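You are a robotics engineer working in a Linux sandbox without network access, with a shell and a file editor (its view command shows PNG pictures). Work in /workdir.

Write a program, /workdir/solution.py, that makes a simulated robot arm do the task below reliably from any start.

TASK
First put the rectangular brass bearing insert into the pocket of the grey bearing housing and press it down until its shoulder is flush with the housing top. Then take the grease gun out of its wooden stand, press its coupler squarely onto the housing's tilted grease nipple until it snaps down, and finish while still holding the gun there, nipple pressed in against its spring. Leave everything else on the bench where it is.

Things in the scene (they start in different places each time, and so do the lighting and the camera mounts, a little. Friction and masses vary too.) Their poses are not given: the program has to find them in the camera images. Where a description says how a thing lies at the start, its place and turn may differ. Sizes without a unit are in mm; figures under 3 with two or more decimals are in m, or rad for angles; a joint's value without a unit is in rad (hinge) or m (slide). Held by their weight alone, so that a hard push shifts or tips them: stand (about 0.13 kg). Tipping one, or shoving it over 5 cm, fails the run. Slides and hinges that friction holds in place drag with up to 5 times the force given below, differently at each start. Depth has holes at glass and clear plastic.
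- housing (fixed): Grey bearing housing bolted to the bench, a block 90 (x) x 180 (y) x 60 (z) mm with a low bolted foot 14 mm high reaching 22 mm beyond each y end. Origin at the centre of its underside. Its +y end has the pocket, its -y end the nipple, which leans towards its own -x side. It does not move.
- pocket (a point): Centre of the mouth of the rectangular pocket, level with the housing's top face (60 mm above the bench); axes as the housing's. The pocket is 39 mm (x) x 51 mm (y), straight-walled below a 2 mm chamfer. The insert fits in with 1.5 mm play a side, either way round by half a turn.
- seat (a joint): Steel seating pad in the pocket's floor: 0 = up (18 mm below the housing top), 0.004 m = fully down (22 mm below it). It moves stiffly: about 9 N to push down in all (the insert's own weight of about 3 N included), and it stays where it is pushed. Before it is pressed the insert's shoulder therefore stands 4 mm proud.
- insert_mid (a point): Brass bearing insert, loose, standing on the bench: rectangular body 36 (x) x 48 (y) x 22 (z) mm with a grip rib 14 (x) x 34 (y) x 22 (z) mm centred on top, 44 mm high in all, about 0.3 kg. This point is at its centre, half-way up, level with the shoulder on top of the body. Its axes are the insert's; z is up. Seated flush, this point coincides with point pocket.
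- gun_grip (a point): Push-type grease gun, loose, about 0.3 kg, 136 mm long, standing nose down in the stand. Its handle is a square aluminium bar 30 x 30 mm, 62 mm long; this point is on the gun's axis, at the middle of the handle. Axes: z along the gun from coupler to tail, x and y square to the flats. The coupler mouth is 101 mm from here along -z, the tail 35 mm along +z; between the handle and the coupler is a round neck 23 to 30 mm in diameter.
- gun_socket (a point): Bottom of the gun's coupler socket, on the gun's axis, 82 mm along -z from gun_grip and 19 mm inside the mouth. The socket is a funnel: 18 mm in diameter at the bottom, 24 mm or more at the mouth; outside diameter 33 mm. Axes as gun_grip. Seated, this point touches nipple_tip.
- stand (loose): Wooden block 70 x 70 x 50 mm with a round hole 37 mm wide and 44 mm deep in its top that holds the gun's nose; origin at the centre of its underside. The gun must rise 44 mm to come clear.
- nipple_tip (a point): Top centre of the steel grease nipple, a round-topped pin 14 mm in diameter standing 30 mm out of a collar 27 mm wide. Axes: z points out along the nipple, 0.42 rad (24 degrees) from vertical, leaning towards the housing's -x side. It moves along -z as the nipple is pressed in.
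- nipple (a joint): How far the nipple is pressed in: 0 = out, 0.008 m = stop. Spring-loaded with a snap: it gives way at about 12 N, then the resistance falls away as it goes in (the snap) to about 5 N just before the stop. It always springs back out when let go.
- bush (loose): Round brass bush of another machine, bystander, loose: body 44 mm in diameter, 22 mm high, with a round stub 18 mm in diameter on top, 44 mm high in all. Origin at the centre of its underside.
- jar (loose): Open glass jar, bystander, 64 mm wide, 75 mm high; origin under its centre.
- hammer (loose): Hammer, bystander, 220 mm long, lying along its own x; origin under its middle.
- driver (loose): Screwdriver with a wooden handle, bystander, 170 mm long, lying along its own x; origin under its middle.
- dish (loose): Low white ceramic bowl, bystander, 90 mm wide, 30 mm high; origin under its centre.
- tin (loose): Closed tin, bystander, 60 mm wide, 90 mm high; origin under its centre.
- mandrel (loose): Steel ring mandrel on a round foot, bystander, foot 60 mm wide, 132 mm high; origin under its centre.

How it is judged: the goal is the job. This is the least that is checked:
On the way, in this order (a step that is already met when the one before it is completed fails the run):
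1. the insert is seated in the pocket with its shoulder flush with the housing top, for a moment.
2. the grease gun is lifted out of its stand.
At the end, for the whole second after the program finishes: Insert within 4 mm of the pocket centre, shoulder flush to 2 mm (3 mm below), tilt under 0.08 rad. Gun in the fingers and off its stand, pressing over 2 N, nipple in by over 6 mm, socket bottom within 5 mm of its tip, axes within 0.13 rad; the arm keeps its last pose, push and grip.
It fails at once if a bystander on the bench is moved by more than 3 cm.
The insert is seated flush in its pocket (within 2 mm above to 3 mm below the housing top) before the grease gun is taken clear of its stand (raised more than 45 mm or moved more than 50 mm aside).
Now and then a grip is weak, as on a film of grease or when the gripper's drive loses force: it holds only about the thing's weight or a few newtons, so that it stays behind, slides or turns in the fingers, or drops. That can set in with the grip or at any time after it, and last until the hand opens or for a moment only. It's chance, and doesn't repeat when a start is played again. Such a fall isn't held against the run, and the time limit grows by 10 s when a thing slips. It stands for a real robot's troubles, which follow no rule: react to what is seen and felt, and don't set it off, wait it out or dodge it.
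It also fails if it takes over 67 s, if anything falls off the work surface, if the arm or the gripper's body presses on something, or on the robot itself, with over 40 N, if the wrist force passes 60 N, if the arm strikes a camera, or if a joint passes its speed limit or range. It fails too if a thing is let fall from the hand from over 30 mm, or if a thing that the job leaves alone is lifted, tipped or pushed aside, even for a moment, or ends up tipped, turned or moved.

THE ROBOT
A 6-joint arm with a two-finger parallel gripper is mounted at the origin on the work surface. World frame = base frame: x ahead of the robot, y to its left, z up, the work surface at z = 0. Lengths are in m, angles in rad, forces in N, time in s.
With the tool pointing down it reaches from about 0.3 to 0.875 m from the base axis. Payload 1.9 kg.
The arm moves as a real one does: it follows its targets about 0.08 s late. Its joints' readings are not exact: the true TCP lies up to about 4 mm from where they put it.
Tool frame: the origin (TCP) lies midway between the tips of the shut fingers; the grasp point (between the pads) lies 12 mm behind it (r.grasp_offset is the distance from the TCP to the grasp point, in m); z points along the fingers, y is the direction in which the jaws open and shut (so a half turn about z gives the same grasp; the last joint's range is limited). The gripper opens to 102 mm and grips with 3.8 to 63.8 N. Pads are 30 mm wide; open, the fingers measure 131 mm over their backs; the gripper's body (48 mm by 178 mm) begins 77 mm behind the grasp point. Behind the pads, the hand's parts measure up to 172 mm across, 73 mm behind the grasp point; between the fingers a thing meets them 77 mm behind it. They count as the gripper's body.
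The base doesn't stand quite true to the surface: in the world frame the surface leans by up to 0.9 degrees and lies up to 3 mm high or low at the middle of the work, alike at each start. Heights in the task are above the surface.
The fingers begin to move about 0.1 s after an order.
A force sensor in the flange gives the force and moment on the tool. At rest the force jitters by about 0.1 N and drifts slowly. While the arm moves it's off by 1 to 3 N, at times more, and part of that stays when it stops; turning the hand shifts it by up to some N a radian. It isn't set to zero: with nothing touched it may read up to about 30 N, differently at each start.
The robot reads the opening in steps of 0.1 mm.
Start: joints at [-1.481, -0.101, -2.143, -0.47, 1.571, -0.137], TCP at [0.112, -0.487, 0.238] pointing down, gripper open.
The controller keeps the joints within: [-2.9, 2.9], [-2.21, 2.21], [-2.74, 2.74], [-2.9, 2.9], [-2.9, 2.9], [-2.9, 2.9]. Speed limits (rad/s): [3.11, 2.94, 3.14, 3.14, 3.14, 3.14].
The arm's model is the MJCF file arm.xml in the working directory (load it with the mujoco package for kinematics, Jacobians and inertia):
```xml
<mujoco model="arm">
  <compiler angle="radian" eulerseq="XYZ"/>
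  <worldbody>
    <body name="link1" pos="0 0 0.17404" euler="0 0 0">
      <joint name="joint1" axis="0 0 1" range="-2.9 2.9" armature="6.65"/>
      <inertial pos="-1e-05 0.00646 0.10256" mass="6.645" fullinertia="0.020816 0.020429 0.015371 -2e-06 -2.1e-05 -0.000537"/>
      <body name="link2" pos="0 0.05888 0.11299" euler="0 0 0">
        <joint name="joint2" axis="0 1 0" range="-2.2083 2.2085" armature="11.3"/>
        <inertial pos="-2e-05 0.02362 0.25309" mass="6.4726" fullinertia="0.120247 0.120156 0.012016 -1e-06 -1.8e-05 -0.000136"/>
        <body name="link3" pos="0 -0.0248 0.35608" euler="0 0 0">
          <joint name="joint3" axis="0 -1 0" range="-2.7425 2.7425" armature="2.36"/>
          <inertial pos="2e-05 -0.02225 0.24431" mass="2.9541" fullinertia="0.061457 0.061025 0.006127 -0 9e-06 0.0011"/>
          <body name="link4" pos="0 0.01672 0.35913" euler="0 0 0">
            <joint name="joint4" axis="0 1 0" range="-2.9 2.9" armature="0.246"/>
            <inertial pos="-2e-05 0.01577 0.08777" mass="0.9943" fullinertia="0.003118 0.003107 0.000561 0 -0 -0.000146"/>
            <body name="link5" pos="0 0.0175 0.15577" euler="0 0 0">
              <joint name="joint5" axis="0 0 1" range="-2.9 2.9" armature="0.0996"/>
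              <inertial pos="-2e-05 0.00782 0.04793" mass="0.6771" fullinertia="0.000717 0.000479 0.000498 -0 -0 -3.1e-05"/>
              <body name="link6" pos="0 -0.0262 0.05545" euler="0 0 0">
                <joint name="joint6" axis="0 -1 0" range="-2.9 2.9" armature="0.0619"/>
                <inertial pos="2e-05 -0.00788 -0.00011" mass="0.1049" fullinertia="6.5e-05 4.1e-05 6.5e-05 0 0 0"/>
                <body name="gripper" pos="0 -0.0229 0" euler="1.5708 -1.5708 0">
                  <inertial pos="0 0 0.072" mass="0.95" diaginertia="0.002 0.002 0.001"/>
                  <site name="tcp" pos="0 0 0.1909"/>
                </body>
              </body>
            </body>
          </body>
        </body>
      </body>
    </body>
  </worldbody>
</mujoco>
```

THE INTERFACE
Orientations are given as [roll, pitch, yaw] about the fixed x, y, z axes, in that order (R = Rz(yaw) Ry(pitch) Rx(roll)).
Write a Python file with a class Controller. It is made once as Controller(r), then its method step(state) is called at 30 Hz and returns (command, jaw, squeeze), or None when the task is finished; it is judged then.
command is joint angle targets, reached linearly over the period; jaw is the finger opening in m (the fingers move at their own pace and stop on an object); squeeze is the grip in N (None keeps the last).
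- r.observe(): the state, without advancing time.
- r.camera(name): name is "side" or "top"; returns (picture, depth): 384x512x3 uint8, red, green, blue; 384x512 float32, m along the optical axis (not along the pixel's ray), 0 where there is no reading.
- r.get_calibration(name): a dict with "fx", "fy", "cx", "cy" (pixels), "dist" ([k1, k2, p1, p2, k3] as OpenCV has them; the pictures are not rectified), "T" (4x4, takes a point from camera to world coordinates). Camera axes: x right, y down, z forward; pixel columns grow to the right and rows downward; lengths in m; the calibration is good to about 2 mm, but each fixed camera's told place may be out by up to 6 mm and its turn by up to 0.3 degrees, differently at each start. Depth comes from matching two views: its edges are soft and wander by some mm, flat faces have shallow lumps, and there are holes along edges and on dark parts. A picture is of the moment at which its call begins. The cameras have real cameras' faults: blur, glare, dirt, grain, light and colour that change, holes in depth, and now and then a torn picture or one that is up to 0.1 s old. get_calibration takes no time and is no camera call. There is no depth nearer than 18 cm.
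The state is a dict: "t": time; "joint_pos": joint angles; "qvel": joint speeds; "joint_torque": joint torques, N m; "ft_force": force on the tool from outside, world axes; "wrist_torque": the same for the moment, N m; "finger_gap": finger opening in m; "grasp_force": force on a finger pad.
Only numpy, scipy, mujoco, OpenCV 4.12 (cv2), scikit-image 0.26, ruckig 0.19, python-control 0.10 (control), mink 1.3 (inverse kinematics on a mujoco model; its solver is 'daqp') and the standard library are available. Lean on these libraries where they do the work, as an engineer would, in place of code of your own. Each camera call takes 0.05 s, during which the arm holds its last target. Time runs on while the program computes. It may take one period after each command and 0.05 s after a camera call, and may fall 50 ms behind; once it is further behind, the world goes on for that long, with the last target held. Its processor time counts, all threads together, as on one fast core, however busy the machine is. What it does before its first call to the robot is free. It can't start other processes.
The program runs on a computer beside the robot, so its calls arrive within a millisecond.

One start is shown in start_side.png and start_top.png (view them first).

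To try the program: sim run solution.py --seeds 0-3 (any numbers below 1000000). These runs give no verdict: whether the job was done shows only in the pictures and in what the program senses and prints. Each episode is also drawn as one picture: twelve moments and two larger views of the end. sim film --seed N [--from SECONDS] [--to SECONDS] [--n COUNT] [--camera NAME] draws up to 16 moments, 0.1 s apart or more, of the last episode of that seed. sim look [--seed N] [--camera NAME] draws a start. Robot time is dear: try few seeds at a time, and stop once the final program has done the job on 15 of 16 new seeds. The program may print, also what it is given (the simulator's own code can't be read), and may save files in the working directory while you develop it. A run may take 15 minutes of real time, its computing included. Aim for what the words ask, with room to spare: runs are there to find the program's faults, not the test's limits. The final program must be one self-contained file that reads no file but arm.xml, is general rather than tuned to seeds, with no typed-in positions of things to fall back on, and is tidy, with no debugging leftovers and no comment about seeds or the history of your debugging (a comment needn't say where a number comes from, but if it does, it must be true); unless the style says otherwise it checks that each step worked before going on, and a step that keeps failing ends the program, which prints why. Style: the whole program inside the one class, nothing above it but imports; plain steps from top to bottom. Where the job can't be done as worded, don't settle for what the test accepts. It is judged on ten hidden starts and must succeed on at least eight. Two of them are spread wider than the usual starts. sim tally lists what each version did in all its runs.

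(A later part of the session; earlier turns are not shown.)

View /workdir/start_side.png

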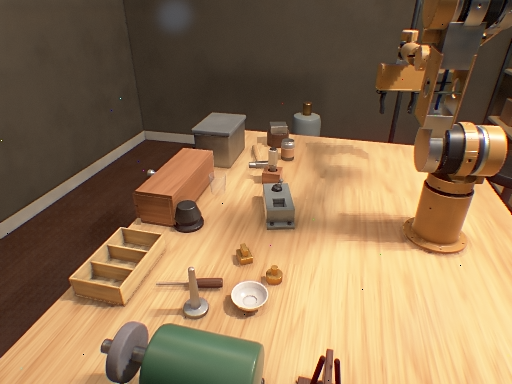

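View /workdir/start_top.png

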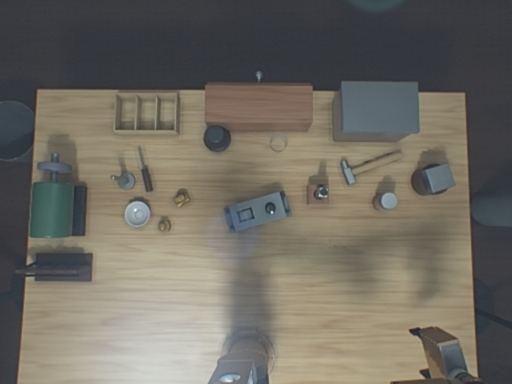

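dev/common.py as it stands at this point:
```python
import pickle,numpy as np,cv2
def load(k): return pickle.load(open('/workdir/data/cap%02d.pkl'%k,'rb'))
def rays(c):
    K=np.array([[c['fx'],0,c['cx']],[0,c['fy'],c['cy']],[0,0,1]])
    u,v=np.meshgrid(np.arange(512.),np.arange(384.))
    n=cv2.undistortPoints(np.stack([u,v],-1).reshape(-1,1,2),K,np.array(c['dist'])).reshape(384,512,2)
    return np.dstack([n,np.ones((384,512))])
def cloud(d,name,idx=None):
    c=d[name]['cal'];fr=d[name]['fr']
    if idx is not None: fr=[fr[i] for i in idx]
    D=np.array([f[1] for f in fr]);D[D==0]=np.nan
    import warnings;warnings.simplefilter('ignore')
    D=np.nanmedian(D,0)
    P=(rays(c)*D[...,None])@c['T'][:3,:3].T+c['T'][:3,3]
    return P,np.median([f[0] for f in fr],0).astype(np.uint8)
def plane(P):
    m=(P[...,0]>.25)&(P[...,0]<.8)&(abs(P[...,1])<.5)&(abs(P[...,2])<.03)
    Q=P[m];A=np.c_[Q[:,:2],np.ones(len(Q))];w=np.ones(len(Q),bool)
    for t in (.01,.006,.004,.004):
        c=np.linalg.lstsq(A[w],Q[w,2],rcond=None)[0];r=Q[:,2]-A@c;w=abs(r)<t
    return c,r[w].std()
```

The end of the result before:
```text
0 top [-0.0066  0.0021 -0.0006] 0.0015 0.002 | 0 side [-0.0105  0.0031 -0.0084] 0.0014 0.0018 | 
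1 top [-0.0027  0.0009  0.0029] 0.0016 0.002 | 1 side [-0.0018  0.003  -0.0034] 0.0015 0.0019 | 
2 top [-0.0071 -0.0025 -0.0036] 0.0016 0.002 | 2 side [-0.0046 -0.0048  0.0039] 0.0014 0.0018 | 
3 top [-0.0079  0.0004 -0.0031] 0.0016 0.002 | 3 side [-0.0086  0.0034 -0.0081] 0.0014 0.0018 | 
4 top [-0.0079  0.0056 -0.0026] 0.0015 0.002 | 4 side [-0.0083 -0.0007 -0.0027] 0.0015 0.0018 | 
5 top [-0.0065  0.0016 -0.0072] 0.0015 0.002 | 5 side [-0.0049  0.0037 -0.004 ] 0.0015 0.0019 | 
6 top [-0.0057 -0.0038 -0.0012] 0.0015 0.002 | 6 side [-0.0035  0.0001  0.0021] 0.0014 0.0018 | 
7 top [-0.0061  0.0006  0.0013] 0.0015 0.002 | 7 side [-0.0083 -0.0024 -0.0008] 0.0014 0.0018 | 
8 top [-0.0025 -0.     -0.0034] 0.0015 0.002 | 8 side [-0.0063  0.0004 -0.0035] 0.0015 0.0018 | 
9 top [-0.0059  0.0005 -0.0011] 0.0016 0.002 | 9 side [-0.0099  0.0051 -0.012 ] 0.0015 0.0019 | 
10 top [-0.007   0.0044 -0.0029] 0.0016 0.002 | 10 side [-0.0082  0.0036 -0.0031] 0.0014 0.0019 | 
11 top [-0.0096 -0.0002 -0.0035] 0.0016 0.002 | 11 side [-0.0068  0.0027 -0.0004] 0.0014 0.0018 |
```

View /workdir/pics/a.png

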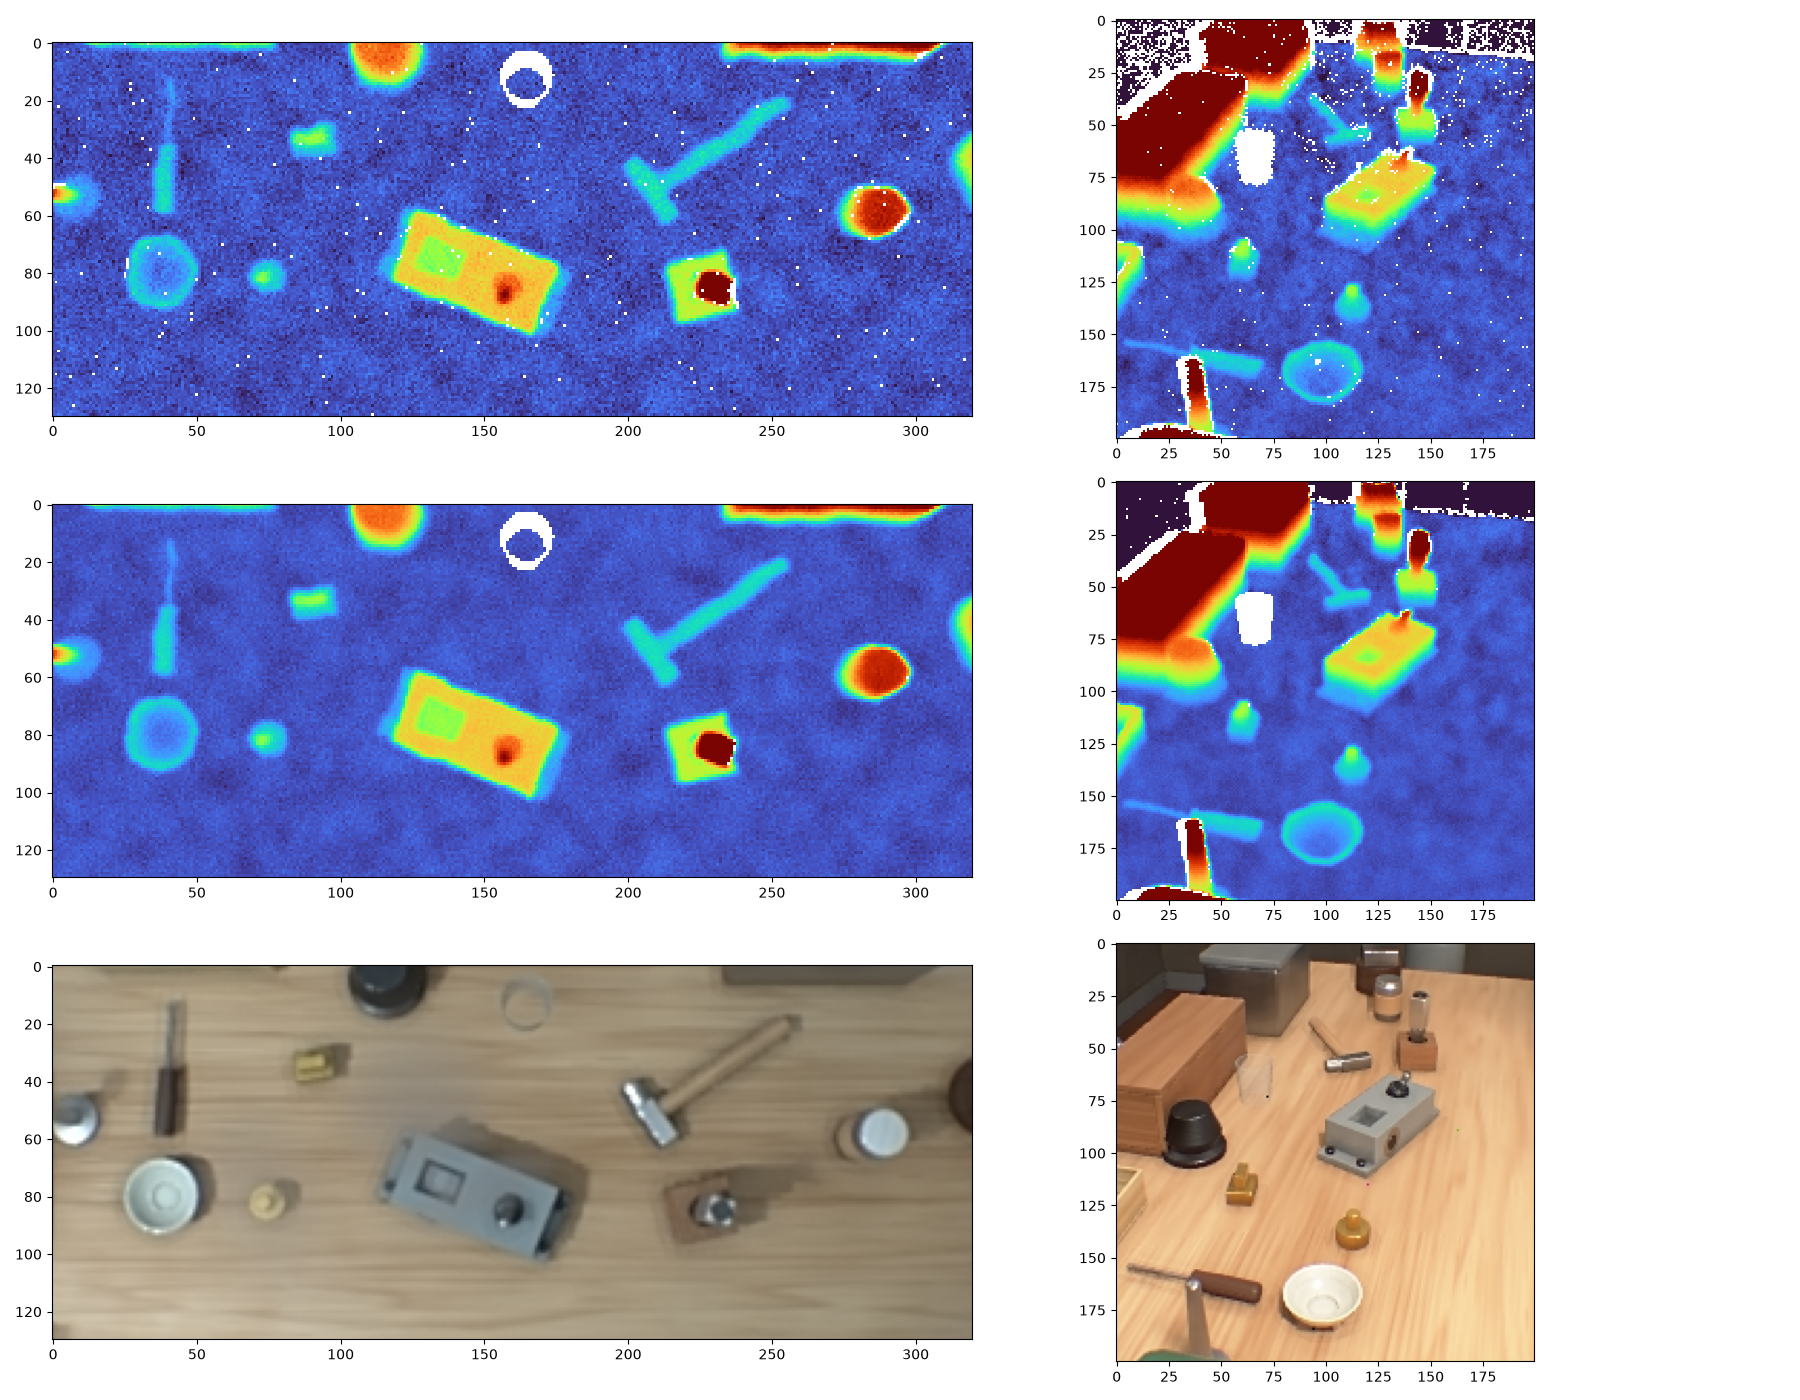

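```bash
cd /workdir; cat > dev/v3.py <<'E'
from common import *
from scipy import ndimage as ni
def proj(c,p):
    T=np.linalg.inv(c['T']);q=T[:3,:3]@p+T[:3,3]
    K=np.array([[c['fx'],0,c['cx']],[0,c['fy'],c['cy']],[0,0,1]])
    return cv2.projectPoints(q[None],np.zeros(3),np.zeros(3),K,np.array(c['dist']))[0].ravel()
rows=[]
for k in range(12):
    d=load(k);P,I=cloud(d,'top');c,s=plane(P);H=P[...,2]-P[...,:2]@c[:2]-c[2]
    m=(H>.125)&(H<.16)&(P[...,0]>.35)&(P[...,0]<.75)&(P[...,1]<-.1)&(P[...,1]>-.48)
    g=np.median(P[m],0);print(k,g,m.sum(),H[m].max())
    Ps,Is=cloud(d,'side')
    r=[]
    for n,im,z in(('top',I,.09),('side',Is,.07)):
        u=proj(d[n]['cal'],np.array([g[0],g[1],z])).round().astype(int)
        a=im[u[1]-24:u[1]+24,u[0]-24:u[0]+24].astype(float);a=np.clip(a*250/np.percentile(a,99),0,255).astype(np.uint8)
        r.append(cv2.resize(a,None,fx=6,fy=6,interpolation=cv2.INTER_CUBIC))
    rows.append(np.hstack(r))
cv2.imwrite('pics/a.png',np.vstack([np.hstack(rows[i*3:i*3+3]) for i in range(4)])[...,::-1])
E
python dev/v3.py
```

View /workdir/pics/a.png

```text
0 [ 0.48309581 -0.25793464  0.13700313] 68 0.1433845381957108
1 [ 0.50243446 -0.31687894  0.14058155] 63 0.14340054909946162
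2 [ 0.52475101 -0.37627268  0.13655779] 64 0.14449589786321648
3 [ 0.48065408 -0.31281555  0.13592788] 68 0.14873771009981332
4 [ 0.5164718  -0.35298554  0.13250358] 67 0.14077464058065534
5 [ 0.49941923 -0.27956932  0.13118033] 64 0.1442106116422934
6 [ 0.52325722 -0.38030397  0.14053349] 68 0.14474685512652447
7 [ 0.49541427 -0.28234818  0.14093358] 59 0.14444879353375042
8 [ 0.51613944 -0.33798722  0.13570392] 68 0.14348169291059198
9 [ 0.46995662 -0.30873185  0.1381082 ] 61 0.14360120231865617
10 [ 0.45255082 -0.27181924  0.13403608] 63 0.1426755664403876
11 [ 0.39397352 -0.34997481  0.1355836 ] 66 0.14291357893129128
```

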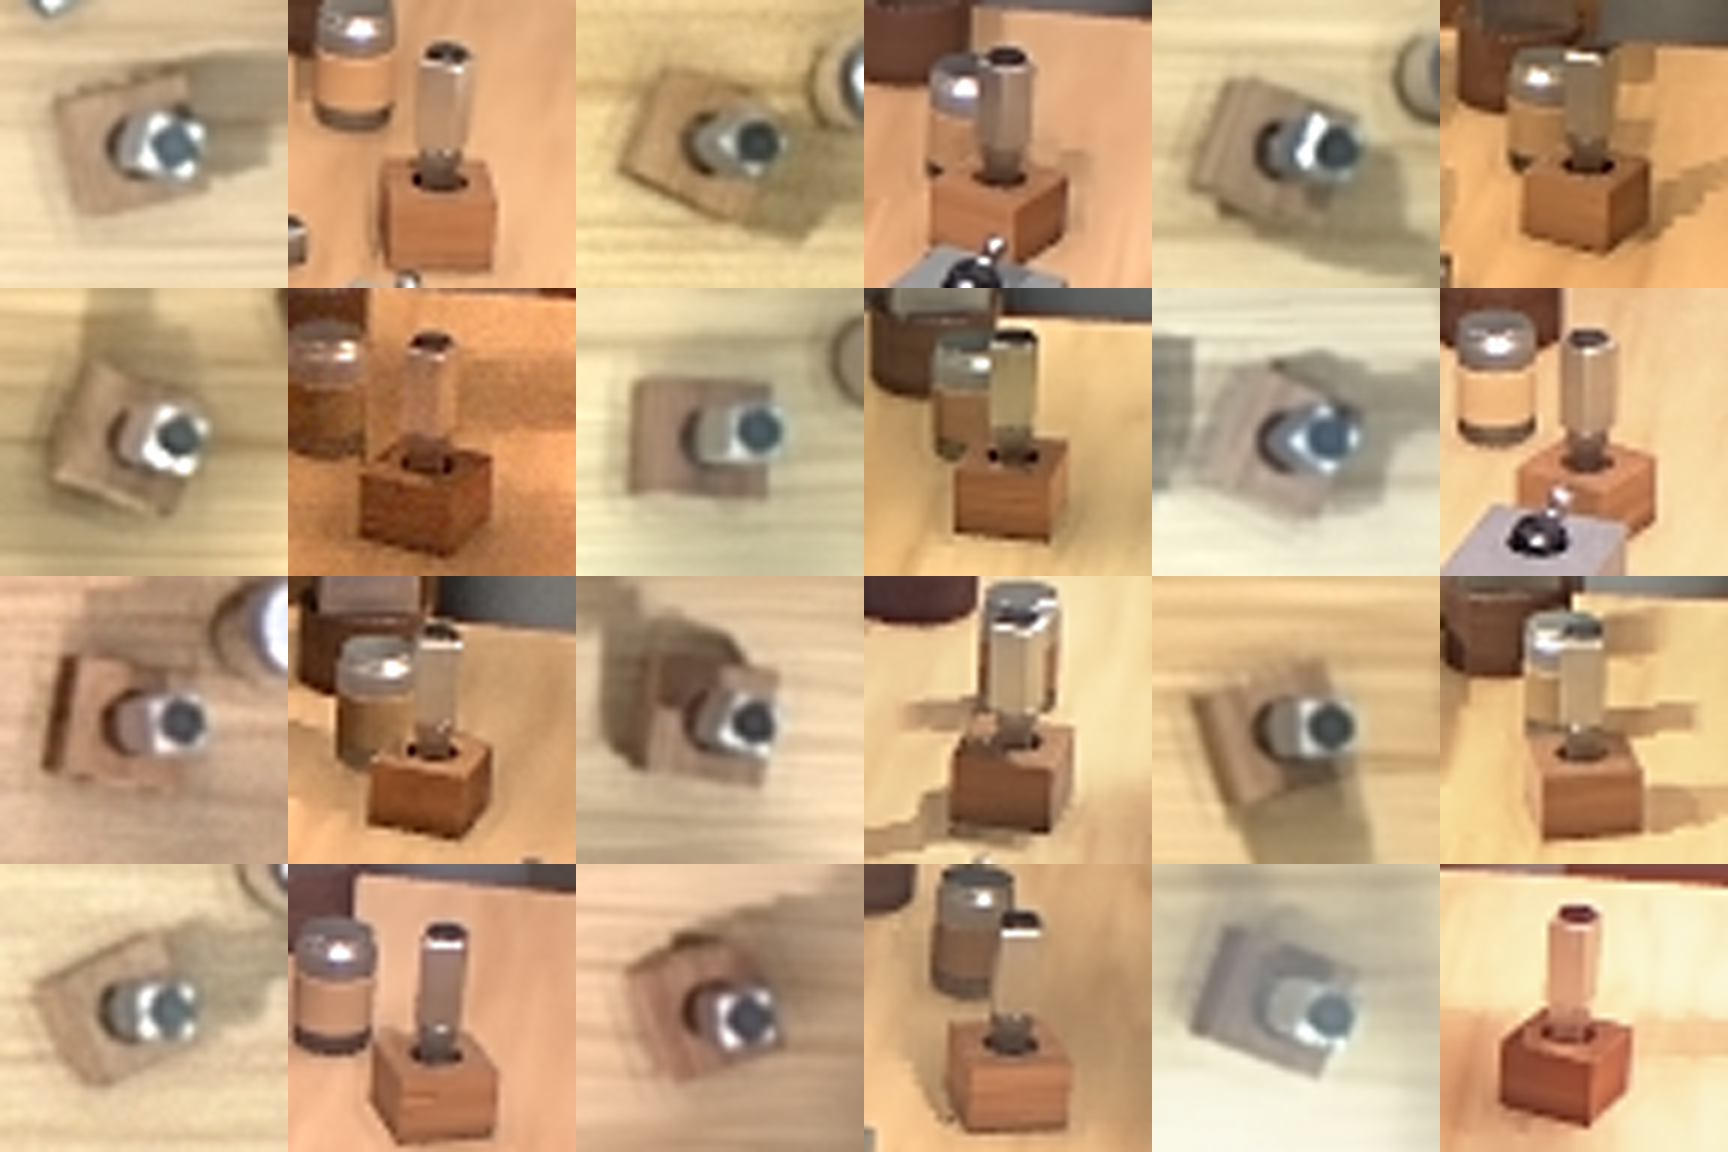

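```bash
cd /workdir; cat >> dev/common.py <<'E'
def proj(c,p):
    T=np.linalg.inv(c['T']);q=T[:3,:3]@p+T[:3,3]
    K=np.array([[c['fx'],0,c['cx']],[0,c['fy'],c['cy']],[0,0,1]])
    return cv2.projectPoints(q[None],np.zeros(3),np.zeros(3),K,np.array(c['dist']))[0].ravel()
E
cat > dev/v4.py <<'E'
from common import *
from scipy import ndimage as ni
rows=[]
for k in (0,2,4,7,8,9):
    d=load(k);P,I=cloud(d,'top');c,s=plane(P);H=P[...,2]-P[...,:2]@c[:2]-c[2]
    m=(H>.05)&(H<.07)&(P[...,0]>.35)&(P[...,0]<.72)&(abs(P[...,1])<.25)
    L,n=ni.label(m);m=L==np.argmax(np.bincount(L.ravel())[1:])+1
    g=np.median(P[m],0)
    Ps,Is=cloud(d,'side')
    r=[]
    for n,im,z in(('top',I,.06),('side',Is,.05)):
        u=proj(d[n]['cal'],np.array([g[0],g[1],z])).round().astype(int)
        a=im[u[1]-32:u[1]+32,u[0]-36:u[0]+36].astype(float);a=np.clip(a*250/np.percentile(a,99),0,255).astype(np.uint8)
        r.append(cv2.resize(a,None,fx=6,fy=6,interpolation=cv2.INTER_CUBIC))
    rows.append(np.hstack(r))
cv2.imwrite('pics/a.png',np.vstack([np.hstack(rows[i*2:i*2+2]) for i in range(3)])[...,::-1])
E
python dev/v4.py; python -c "
import mujoco,mink,ruckig;print(mujoco.__version__);help(mujoco.mj_multiRay);print(mink.solve_ik.__doc__)"; sim look --seed 0 --camera foo
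```

View /workdir/pics/a.png

```text
3.10.0
Help on built-in function mj_multiRay in module mujoco._functions:

mj_multiRay(...) method of pybind11_builtins.pybind11_detail_function_record_v1_system_libcpp_abi1 instance
    mj_multiRay(m: mujoco._structs.MjModel, d: mujoco._structs.MjData, pnt: typing.Annotated[numpy.typing.NDArray[numpy.float64], "[3, 1]"], vec: typing.Annotated[numpy.typing.NDArray[numpy.float64], "[m, 1]"], geomgroup: typing.Annotated[numpy.typing.NDArray[numpy.uint8], "[6, 1]"] | None, flg_static: bool, bodyexclude: typing.SupportsInt | typing.SupportsIndex, geomid: typing.Annotated[numpy.typing.NDArray[numpy.int32], "[m, 1]", "flags.writeable"], dist: typing.Annotated[numpy.typing.NDArray[numpy.float64], "[m, 1]", "flags.writeable"], normal: typing.Annotated[numpy.typing.NDArray[numpy.float64], "[m, 1]", "flags.writeable"] | None, nray: typing.SupportsInt | typing.SupportsIndex, cutoff: typing.SupportsFloat | typing.SupportsIndex) -> None

    Intersect multiple rays emanating from a single point, compute normals if given. Similar semantics to mj_ray, but vec, normal and dist are arrays. Geoms further than cutoff are ignored.

Solve the differential inverse kinematics problem.

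Computes a velocity tangent to the current robot configuration. The computed
velocity satisfies at (weighted) best the set of provided kinematic tasks.

Args:
    configuration: Robot configuration.
    tasks: List of kinematic tasks.
    dt: Integration timestep in [s].
    solver: Backend quadratic programming (QP) solver.
    damping: Levenberg-Marquardt damping applied to all tasks. Higher values
        improve numerical stability but slow down task convergence. This
        value applies to all dofs, including floating-base coordinates.
    safety_break: If True, stop execution and raise an exception if
        the current configuration is outside limits. If False, print a
        warning and continue execution.
    limits: List of limits to enforce. Set to empty list to disable. If None,
        defaults to a configuration limit.
    constraints: List of tasks to enforce as equality constraints. These tasks
        will be satisfied exactly rather than in a least-squares sense.
    kwargs: Keyword arguments to forward to the backend QP solver.

Raises:
    NotWithinConfigurationLimits: If the current configuration is outside
        the joint limits and `safety_break` is True.
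    NoSolutionFound: If the QP solver fails to find a solution.

Returns:
    Velocity :math:`v` in tangent space.

refused: cameras: side, top
```

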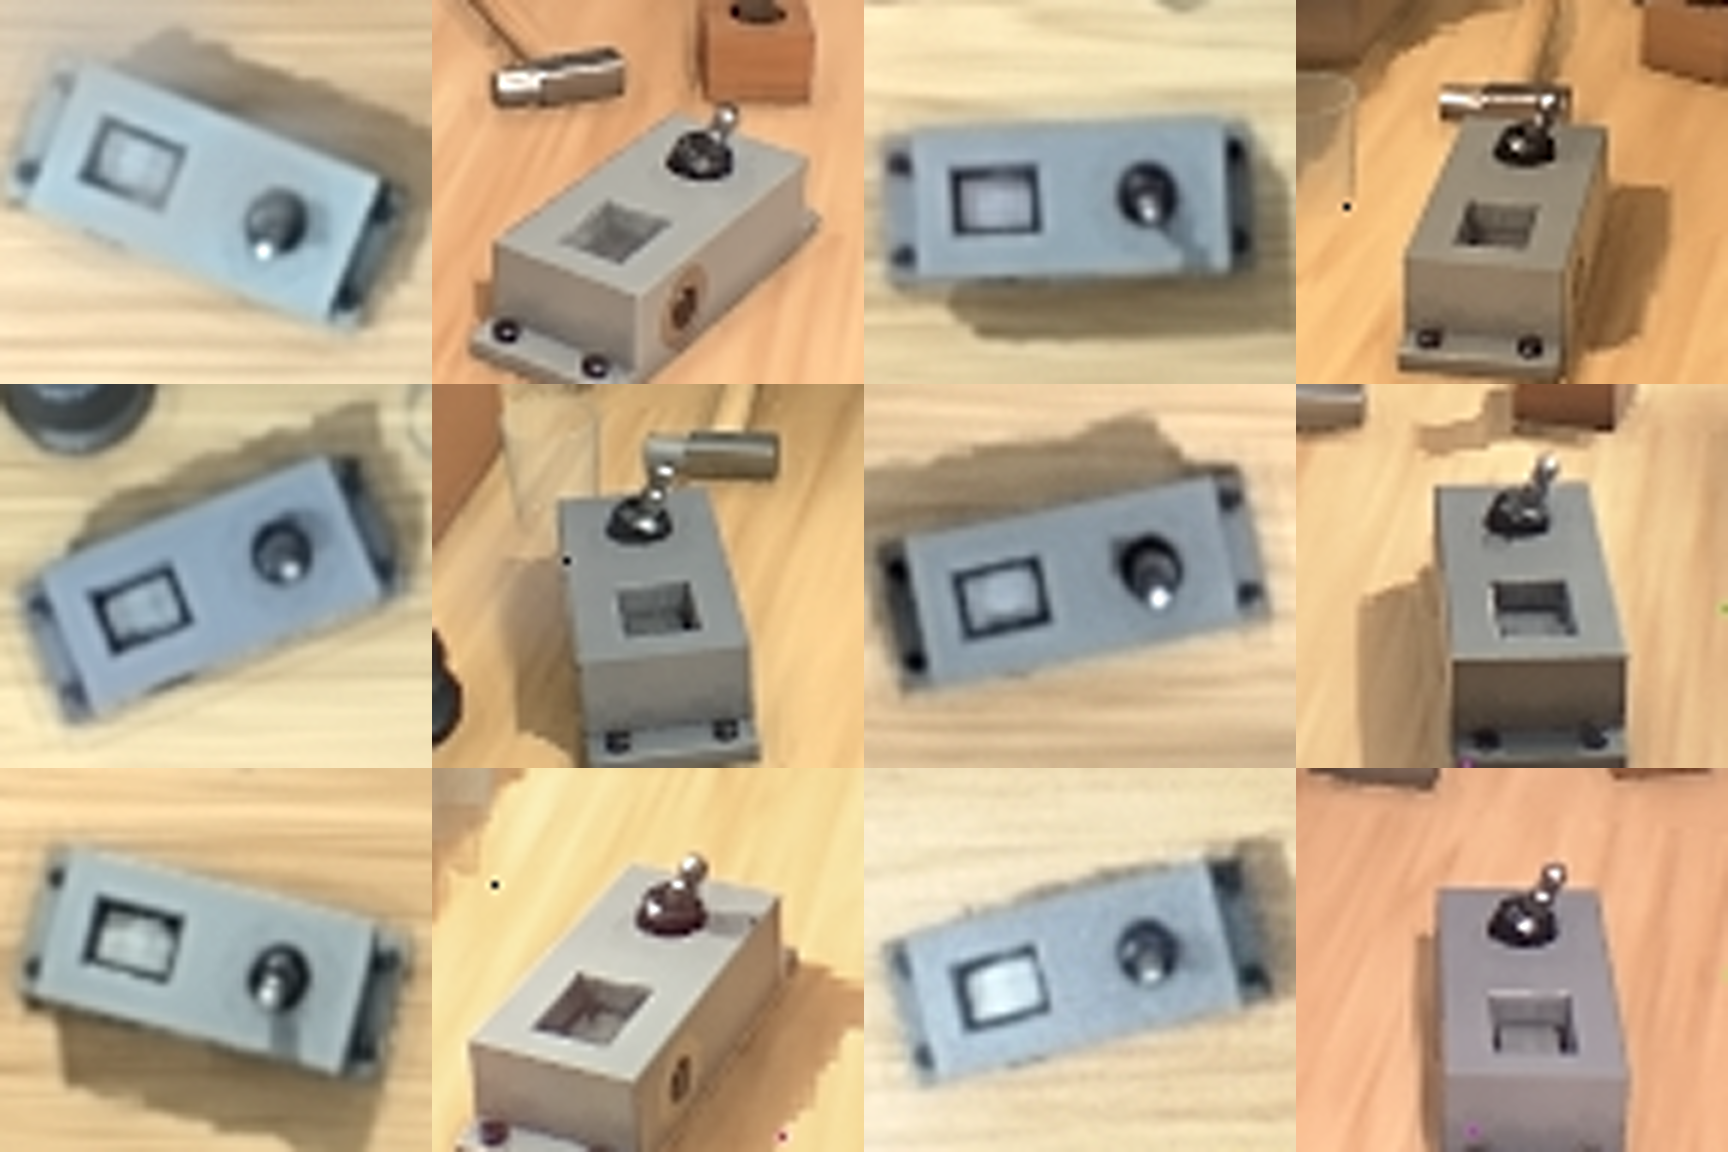

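```bash
cd /workdir; cat > dev/fit.py <<'E'
from common import *
import mujoco,time
from scipy import ndimage as ni
from scipy.optimize import least_squares
from scipy.spatial.transform import Rotation as Rot
def shape(geoms):
    x=''.join(geoms)
    m=mujoco.MjModel.from_xml_string(f'<mujoco><worldbody>{x}</worldbody></mujoco>');d=mujoco.MjData(m);mujoco.mj_forward(m,d);return m,d
def box(sx,sy,z0,z1,x=0,y=0): return f'<geom type="box" size="{sx/2e3} {sy/2e3} {(z1-z0)/2e3}" pos="{x/1e3} {y/1e3} {(z0+z1)/2e3}"/>'
def rod(dia,a,b,t='cylinder'): return f'<geom type="{t}" size="{dia/2e3}" fromto="{" ".join(str(v/1e3) for v in (*a,*b))}"/>'
def pose(x,y,z=0,yaw=0):
    T=np.eye(4);T[:3,:3]=Rot.from_euler('z',yaw).as_matrix();T[:3,3]=x,y,z;return T
class View:
    def __init__(s,d,n):
        s.c=d[n]['cal'];s.r=rays(s.c);P,s.I=cloud(d,n);c,_=plane(P);s.pl=c
        nrm=np.array([-c[0],-c[1],1]);nrm/=np.linalg.norm(nrm)
        R=Rot.align_vectors([[0,0,1]],[nrm])[0].as_matrix();o=np.array([.55,0,c@[.55,0,1]])
        B=np.eye(4);B[:3,:3]=R;B[:3,3]=np.array([.55,0,0])-R@o
        s.T=B@s.c['T'];s.P=P@R.T+B[:3,3];s.o=s.T[:3,3];s.dirs=s.r@s.T[:3,:3].T
        s.D=(s.P-s.o)@s.T[:3,2]
    def px(s,p): return proj(dict(s.c,T=s.T),np.array(p))
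    def patch(s,c,rad):
        u=s.px(c);k=int(rad*s.c['fx']/((c-s.o)@s.T[:3,2]))+3;u=u.round().astype(int)
        sl=np.s_[u[1]-k:u[1]+k+1,u[0]-k:u[0]+k+1]
        return cv2.resize(s.dirs[sl],None,fx=2,fy=2,interpolation=cv2.INTER_LINEAR),s.D[sl],sl
    def render(s,dirs,items,sig):
        v=dirs.reshape(-1,3);z=-s.o[2]/v[:,2]
        for (m,d),T in items:
            o=(s.o-T[:3,3])@T[:3,:3];w=np.ascontiguousarray(v@T[:3,:3]);g=np.zeros(len(v),np.int32);t=np.zeros(len(v))
            mujoco.mj_multiRay(m,d,o,w.ravel(),None,True,-1,g,t,None,len(v),10.)
            z=np.where(t>0,np.minimum(t,z),z)
        z=cv2.resize(z.reshape(dirs.shape[:2]),None,fx=.5,fy=.5,interpolation=cv2.INTER_AREA)
        return cv2.GaussianBlur(z,(0,0),sig)
def fit(views,build,p0,steps,c,rad,sig=.9,shifts=None):
    pats=[v.patch(np.array(c),rad) for v in views]
    p0=np.array(p0,float);steps=np.array(steps)
    def res(x):
        p=p0+x*steps
        return np.concatenate([np.nan_to_num(v.render(a,build(p),sig)-D)[2:-2,2:-2].ravel() for v,(a,D,_) in zip(views,pats)])*1e3
    def jac(x): return np.stack([(res(x+e)-res(x-e))/2 for e in np.eye(len(x))],1)
    r=least_squares(res,np.zeros(len(p0)),jac,loss='cauchy',f_scale=5,max_nfev=10,xtol=1e-2,ftol=1e-3)
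    return p0+r.x*steps,r.cost
BLOCK=shape([box(90,180,0,60),box(90,224,0,14)])
def housing(py,px=0): return shape([box(90,224,0,14),box(90,180,0,42),box(90,90-py-26,42,60,0,(90+py+26)/2),box(90,90+py-26,42,60,0,(-90+py-26)/2),box(25-px,180,42,60,(65+px)/2),box(25+px,180,42,60,(px-65)/2)])
ax=np.array([-np.sin(.42),0,np.cos(.42)])
NIP=shape([rod(14,-7*ax,-30*ax,'capsule'),rod(27,-30*ax,-50*ax)])
INS=shape([box(36,48,0,22),box(14,34,22,44)]);BUSH=shape([rod(44,(0,0,0),(0,0,22)),rod(18,(0,0,22),(0,0,44))])
STAND=shape([box(70,70,0,50)]);GUN=shape([box(30,30,-31,31),rod(24,(0,0,31),(0,0,35)),rod(27,(0,0,-31),(0,0,-75)),rod(33,(0,0,-75),(0,0,-101))])
def hinit(v):
    P=v.P;H=P[...,2];m=(H>.035)&(H<.11)&(P[...,0]>.3)&(P[...,0]<.72)&(abs(P[...,1])<.25)
    L,n=ni.label(m);m=L==np.argmax(np.bincount(L.ravel())[1:])+1
    Q=P[m][:,:2];c=Q.mean(0);e=np.linalg.eigh(np.cov(Q.T))[1][:,1];e*=np.sign(e[1]);return [*c,np.arctan2(-e[0],e[1])]
if __name__=='__main__':
  np.set_printoptions(precision=1,suppress=True,linewidth=200)
  HS=housing(42)
  for k in range(12):
    d=load(k);vs=[View(d,n) for n in('top','side')];h0=hinit(vs[0]);out=[]
    for v in vs:
        t=time.time()
        nT=lambda p:pose(*p[:3])
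        h,c=fit([v],lambda p:[(HS,pose(p[0],p[1],0,p[2]))],h0,[.001,.001,.015],[h0[0],h0[1],.04],.125);t=time.time()-t
        T=pose(h[0],h[1],0,h[2])
        pk,_=fit([v],lambda p:[(housing(p[1]*1e3,p[0]*1e3),T)],[0,.042],[.001,.001],(T@[0,.042,.06,1])[:3],.035)
        n,_=fit([v],lambda p:[(HS,T),(NIP,T@pose(*p))],[-.015,-.045,.1],[.001]*3,(T@[-.008,-.045,.08,1])[:3],.035)
        cs=[fit([v],lambda p:[(HS,pose(p[0],p[1],0,p[2]))],h,[.001,.001,.015],[h0[0],h0[1],.04],.125,s)[1] for s in (.6,.9,1.2,1.5)] if k<2 else []
        print(k,h*[1e3,1e3,57.3],pk*1e3,n*1e3,round(t,2),np.array(cs),end=' | ')
    print()
E
cd dev; OMP_NUM_THREADS=1 python fit.py
```

```text
0 [502.6  12.6 -21.9] [ 0.5 44.5] [-18.2 -42.7 104.2] 0.12 [14989.9 13220.5 13938.  16349.8] | 0 [497.1   9.1 -21.2] [-0.1 43. ] [-17.2 -47.8 100.5] 0.14 [63571.8 62997.6 63806.8 66572. ] | 
1 [510.5 -86.9 -17.9] [ 0.5 43.6] [-17.6 -46.8 102.3] 0.12 [15005.3 13294.1 13837.5 16086.8] | 1 [512.9 -81.2 -18.2] [ 1.3 42.4] [-18.3 -45.5 102.7] 0.15 [67205.5 66428.7 67050.3 68832.5] | 
2 [586.4 -42.3   4.1] [ 0.7 42.6] [-18.  -45.1 104.5] 0.08 [] | 2 [585.3 -36.7   4.4] [ 2.2 45.1] [-17.6 -42.5 103.5] 0.13 [] | 
3 [524.2 112.  -19.3] [ 0.8 42.4] [-17.7 -44.6 104.1] 0.07 [] | 3 [529.4 110.  -19.2] [-2.5 42.6] [-18.2 -46.4 100.3] 0.25 [] | 
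4 [627.8  49.3  20.8] [-0.7 41.3] [-16.4 -44.9 102.8] 0.13 [] | 4 [632.2  38.9  21.9] [ 0.9 45. ] [-17.6 -44.  101.9] 0.26 [] | 
5 [515.6 -91.8  -9.8] [-0.1 42.9] [-18.9 -41.8 103.3] 0.12 [] | 5 [518.2 -93.9  -9.9] [-1.4 42.9] [-19.2 -43.7 105.4] 0.13 [] | 
6 [446.7 -77.4  -5.5] [ 0.3 42.2] [-19.5 -46.1 104. ] 0.12 [] | 6 [447.9 -69.7  -4.6] [-0.9 44.3] [-19.4 -43.6  99.8] 0.2 [] | 
7 [488.   25.4  13.7] [ 0.5 41.7] [-17.9 -45.3 103.3] 0.1 [] | 7 [484.2  18.7  12.4] [-1.6 42.8] [-15.1 -43.8 103. ] 0.2 [] | 
8 [563.  118.9 -12. ] [-1.2 41.6] [-17.9 -44.6 103.3] 0.1 [] | 8 [568.2 120.2 -12.5] [-0.7 41.6] [-19.3 -46.4 104.4] 0.26 [] | 
9 [494.1  89.3  12.7] [-0.6 44.1] [-19.6 -44.1 101.9] 0.08 [] | 9 [489.3  89.2  13. ] [-0.2 46.6] [-16.6 -39.4 101.5] 0.2 [] | 
10 [585.3 -39.4 -16.4] [ 0.5 43.9] [-16.2 -47.  101.1] 0.11 [] | 10 [585.2 -30.6 -15.8] [-1.7 45.2] [-16.3 -43.8 100.3] 0.21 [] | 
11 [528.5 -46.9 -20.8] [-0.2 46.7] [-18.1 -44.9 104. ] 0.14 [] | 11 [539.9 -48.7 -22. ] [-3.8 43.5] [-17.9 -43.2 101.8] 0.22 [] |
```

```bash
cd /workdir; cat > dev/exp1.py <<'E'
import numpy as np, mujoco, mink, pickle
from ruckig import InputParameter, Ruckig, Trajectory
from scipy.spatial.transform import Rotation as Rot
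class Controller:
    def __init__(s,r):
        s.r=r;s.m=mujoco.MjModel.from_xml_path('arm.xml');s.cfg=mink.Configuration(s.m);s.d=mujoco.MjData(s.m)
        s.task=mink.FrameTask('tcp','site',1.,1.);s.g=s.run();s.log=[];s.tag='';s.jaw=.1;s.sq=40;s.pics={}
    def fk(s,q):
        s.d.qpos[:]=q;mujoco.mj_kinematics(s.m,s.d);return s.d.site_xpos[0].copy(),s.d.site_xmat[0].reshape(3,3).copy()
    def step(s,st):
        s.s=st
        try: next(s.g)
        except StopIteration:
            pickle.dump((s.log,s.pics),open('data/exp1.pkl','wb'));return None
        s.log.append((s.tag,st,s.p.copy(),s.fk(st['joint_pos'])[0]))
        return s.cfg.q.copy(),s.jaw,s.sq
    def cmd(s,p,R):
        s.p,s.R=np.array(p),R
        s.task.set_target(mink.SE3.from_rotation_and_translation(mink.SO3.from_matrix(R),s.p))
        for _ in range(3): s.cfg.integrate_inplace(mink.solve_ik(s.cfg,[s.task],1.,'daqp',1e-9),1.)
        yield
    def move(s,p,R=None,v=.5):
        R=s.R if R is None else R;p0,R0=s.p,s.R;w=Rot.from_matrix(R@R0.T).as_rotvec()
        L=max(np.linalg.norm(p-p0),np.linalg.norm(w)*.3,1e-6)
        i=InputParameter(1);i.target_position=[L];i.max_velocity=[v];i.max_acceleration=[1.5];i.max_jerk=[10];tr=Trajectory(1);Ruckig(1).calculate(i,tr)
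        for t in np.arange(1/30,tr.duration+1/30,1/30):
            u=tr.at_time(min(t,tr.duration))[0][0]/L
            yield from s.cmd(p0+u*(p-p0),Rot.from_rotvec(u*w).as_matrix()@R0)
    def wait(s,T):
        for _ in range(round(T*30)): yield
    def touch(s,u,dist,v,F=5):
        yield from s.wait(.3)
        f0=s.s['ft_force'];p0=s.p
        for k in range(int(dist/v*30)):
            yield from s.cmd(s.p+u*v/30,s.R)
            if -(s.s['ft_force']-f0)@u>F:break
        yield from s.wait(.4)
        print(s.tag,s.fk(s.s['joint_pos'])[0],s.p,s.s['ft_force']-f0)
    def run(s):
        s.cfg.update(s.s['joint_pos']);s.p,s.R=s.fk(s.s['joint_pos']);print(s.R)
        yaw=np.radians(-21.5);H=Rot.from_euler('z',yaw).as_matrix();c=np.array([.5,.011,-.003])
        R=H@np.diag([1,-1,-1.])
        if np.trace(R.T@s.R)<np.trace((H@np.diag([-1,1,-1.])).T@s.R): R=H@np.diag([-1,1,-1.])
        R=H@np.array([[0,1,0],[1,0,0],[0,0,-1.]])
        s.jaw=0;s.tag='go'
        yield from s.move(c+H@[0,.043,.238],R);print(s.cfg.q)
        yield from s.move(c+H@[0,.078,.085])
        s.tag='top';yield from s.touch(np.array([0,0,-1.]),.04,.01);z=s.fk(s.s['joint_pos'])[0][2]
        s.tag='up';yield from s.move(s.p+[0,0,.01])
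        yield from s.wait(.3)
        s.pics['a']=s.r.camera('side');s.pics['b']=s.r.camera('top')
        p=c+H@[0,.043,0];p[2]=s.p[2];yield from s.move(p)
        s.tag='in';yield from s.touch(np.array([0,0,-1.]),.02,.015);p=s.p
        for u,v in(([1,0,0],.01),([-1,0,0],.01),([0,1,0],.01),([0,-1,0],.01),([1,0,0],.02),([-1,0,0],.02)):
            s.tag='side';yield from s.touch(H@u,.025,v,4);print((s.fk(s.s['joint_pos'])[0]-c)@H)
            s.tag='back';yield from s.move(p)
        yield from s.move(p+[0,0,.08]);s.jaw=.05;yield from s.wait(1)
        s.pics['c']=s.r.camera('side');s.pics['d']=s.r.camera('top')
E
sim run dev/exp1.py --seeds 0-0; cat > dev/p1.py <<'E'
import pickle,numpy as np,matplotlib;matplotlib.use('Agg');import matplotlib.pyplot as plt
L,pics=pickle.load(open('data/exp1.pkl','rb'))
t=np.array([l[1]['t'] for l in L]);F=np.array([l[1]['ft_force'] for l in L]);M=np.array([l[1]['wrist_torque'] for l in L]);pc=np.array([l[2] for l in L]);pm=np.array([l[3] for l in L])
fig,ax=plt.subplots(5,1,figsize=(18,16))
ax[0].plot(t,F-F[0],'.-');ax[1].plot(t,M-M[0]);ax[2].plot(t,np.clip((pc-pm)*1e3,-4,4));ax[3].plot(t,[l[1]['finger_gap'] for l in L]);
for a in ax[:4]:a.grid()
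ax[4].imshow(np.hstack([pics[k][0][40:240,150:400] for k in 'abcd']))
plt.tight_layout();plt.savefig('pics/a.png')
E
python dev/p1.py; ls pics
```

View /workdir/pics/a.png

```text
seed 0: ran (24.32 s, 0.15 s of it while the program computed)
  peaks (forces smoothed over 0.04 s; joint_speed as a share of its limit): {'wrist_N': 37.6, 'joint_speed': 0.38}
  printed:
    [[ 2.24862915e-01 -9.74390404e-01 -9.56261314e-05]
     [-9.74389774e-01 -2.24862879e-01  1.11986949e-03]
     [-1.11269285e-03 -1.58639993e-04 -9.99999368e-01]]
    [-0.03358932 -0.04209503 -2.09904332 -0.48615543  1.5707951  -1.22914353]
    top [0.52868287 0.08358365 0.05734321] [0.5285871  0.08357257 0.05666667] [-21.70609084  -2.27806232  29.7094062 ]
    in [0.51552756 0.05108998 0.04624549] [0.51575955 0.05100796 0.04666667] [-0.8722752  -0.98884796  1.2106326 ]
    side [0.52267279 0.04835818 0.04638155] [0.52351303 0.04795378 0.04666667] [-15.84574713   3.57669645  15.17066876]
    [0.00740335 0.04306832 0.04938155]
    side [0.50508938 0.05508119 0.0471056 ] [0.5042844  0.05552814 0.04666667] [10.75178239 -2.25688908 -9.11889989]
    [-0.01142056  0.04287918  0.0501056 ]
    side [0.52003289 0.06165948 0.04657186] [0.52027973 0.06248311 0.04666667] [-5.99782202 -6.04226473  6.22815122]
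    [7.21896822e-05 5.44765445e-02 4.95718563e-02]
    side [0.51233416 0.04248225 0.04680581] [0.51197237 0.04139364 0.04666667] [ 6.48100928  5.71434082 -6.52674389]
    [-6.23637634e-05  3.38121287e-02  4.98058079e-02]
    side [0.52274707 0.04846922 0.04593706] [0.52444345 0.04758728 0.04666667] [-27.8047364    5.05319761  25.65893285]
    [0.00743176 0.04319885 0.04893706]
    side [0.50498951 0.05498083 0.04756103] [0.50335399 0.05589464 0.04666667] [ 20.33768407  -3.54473501 -18.50824235]
    [-0.0114767   0.0427492   0.05056103]
seed 0 drawn, picture: /workdir/pics/film_13_0.png
1 run
a.png
b.png
film_13_0.png
```

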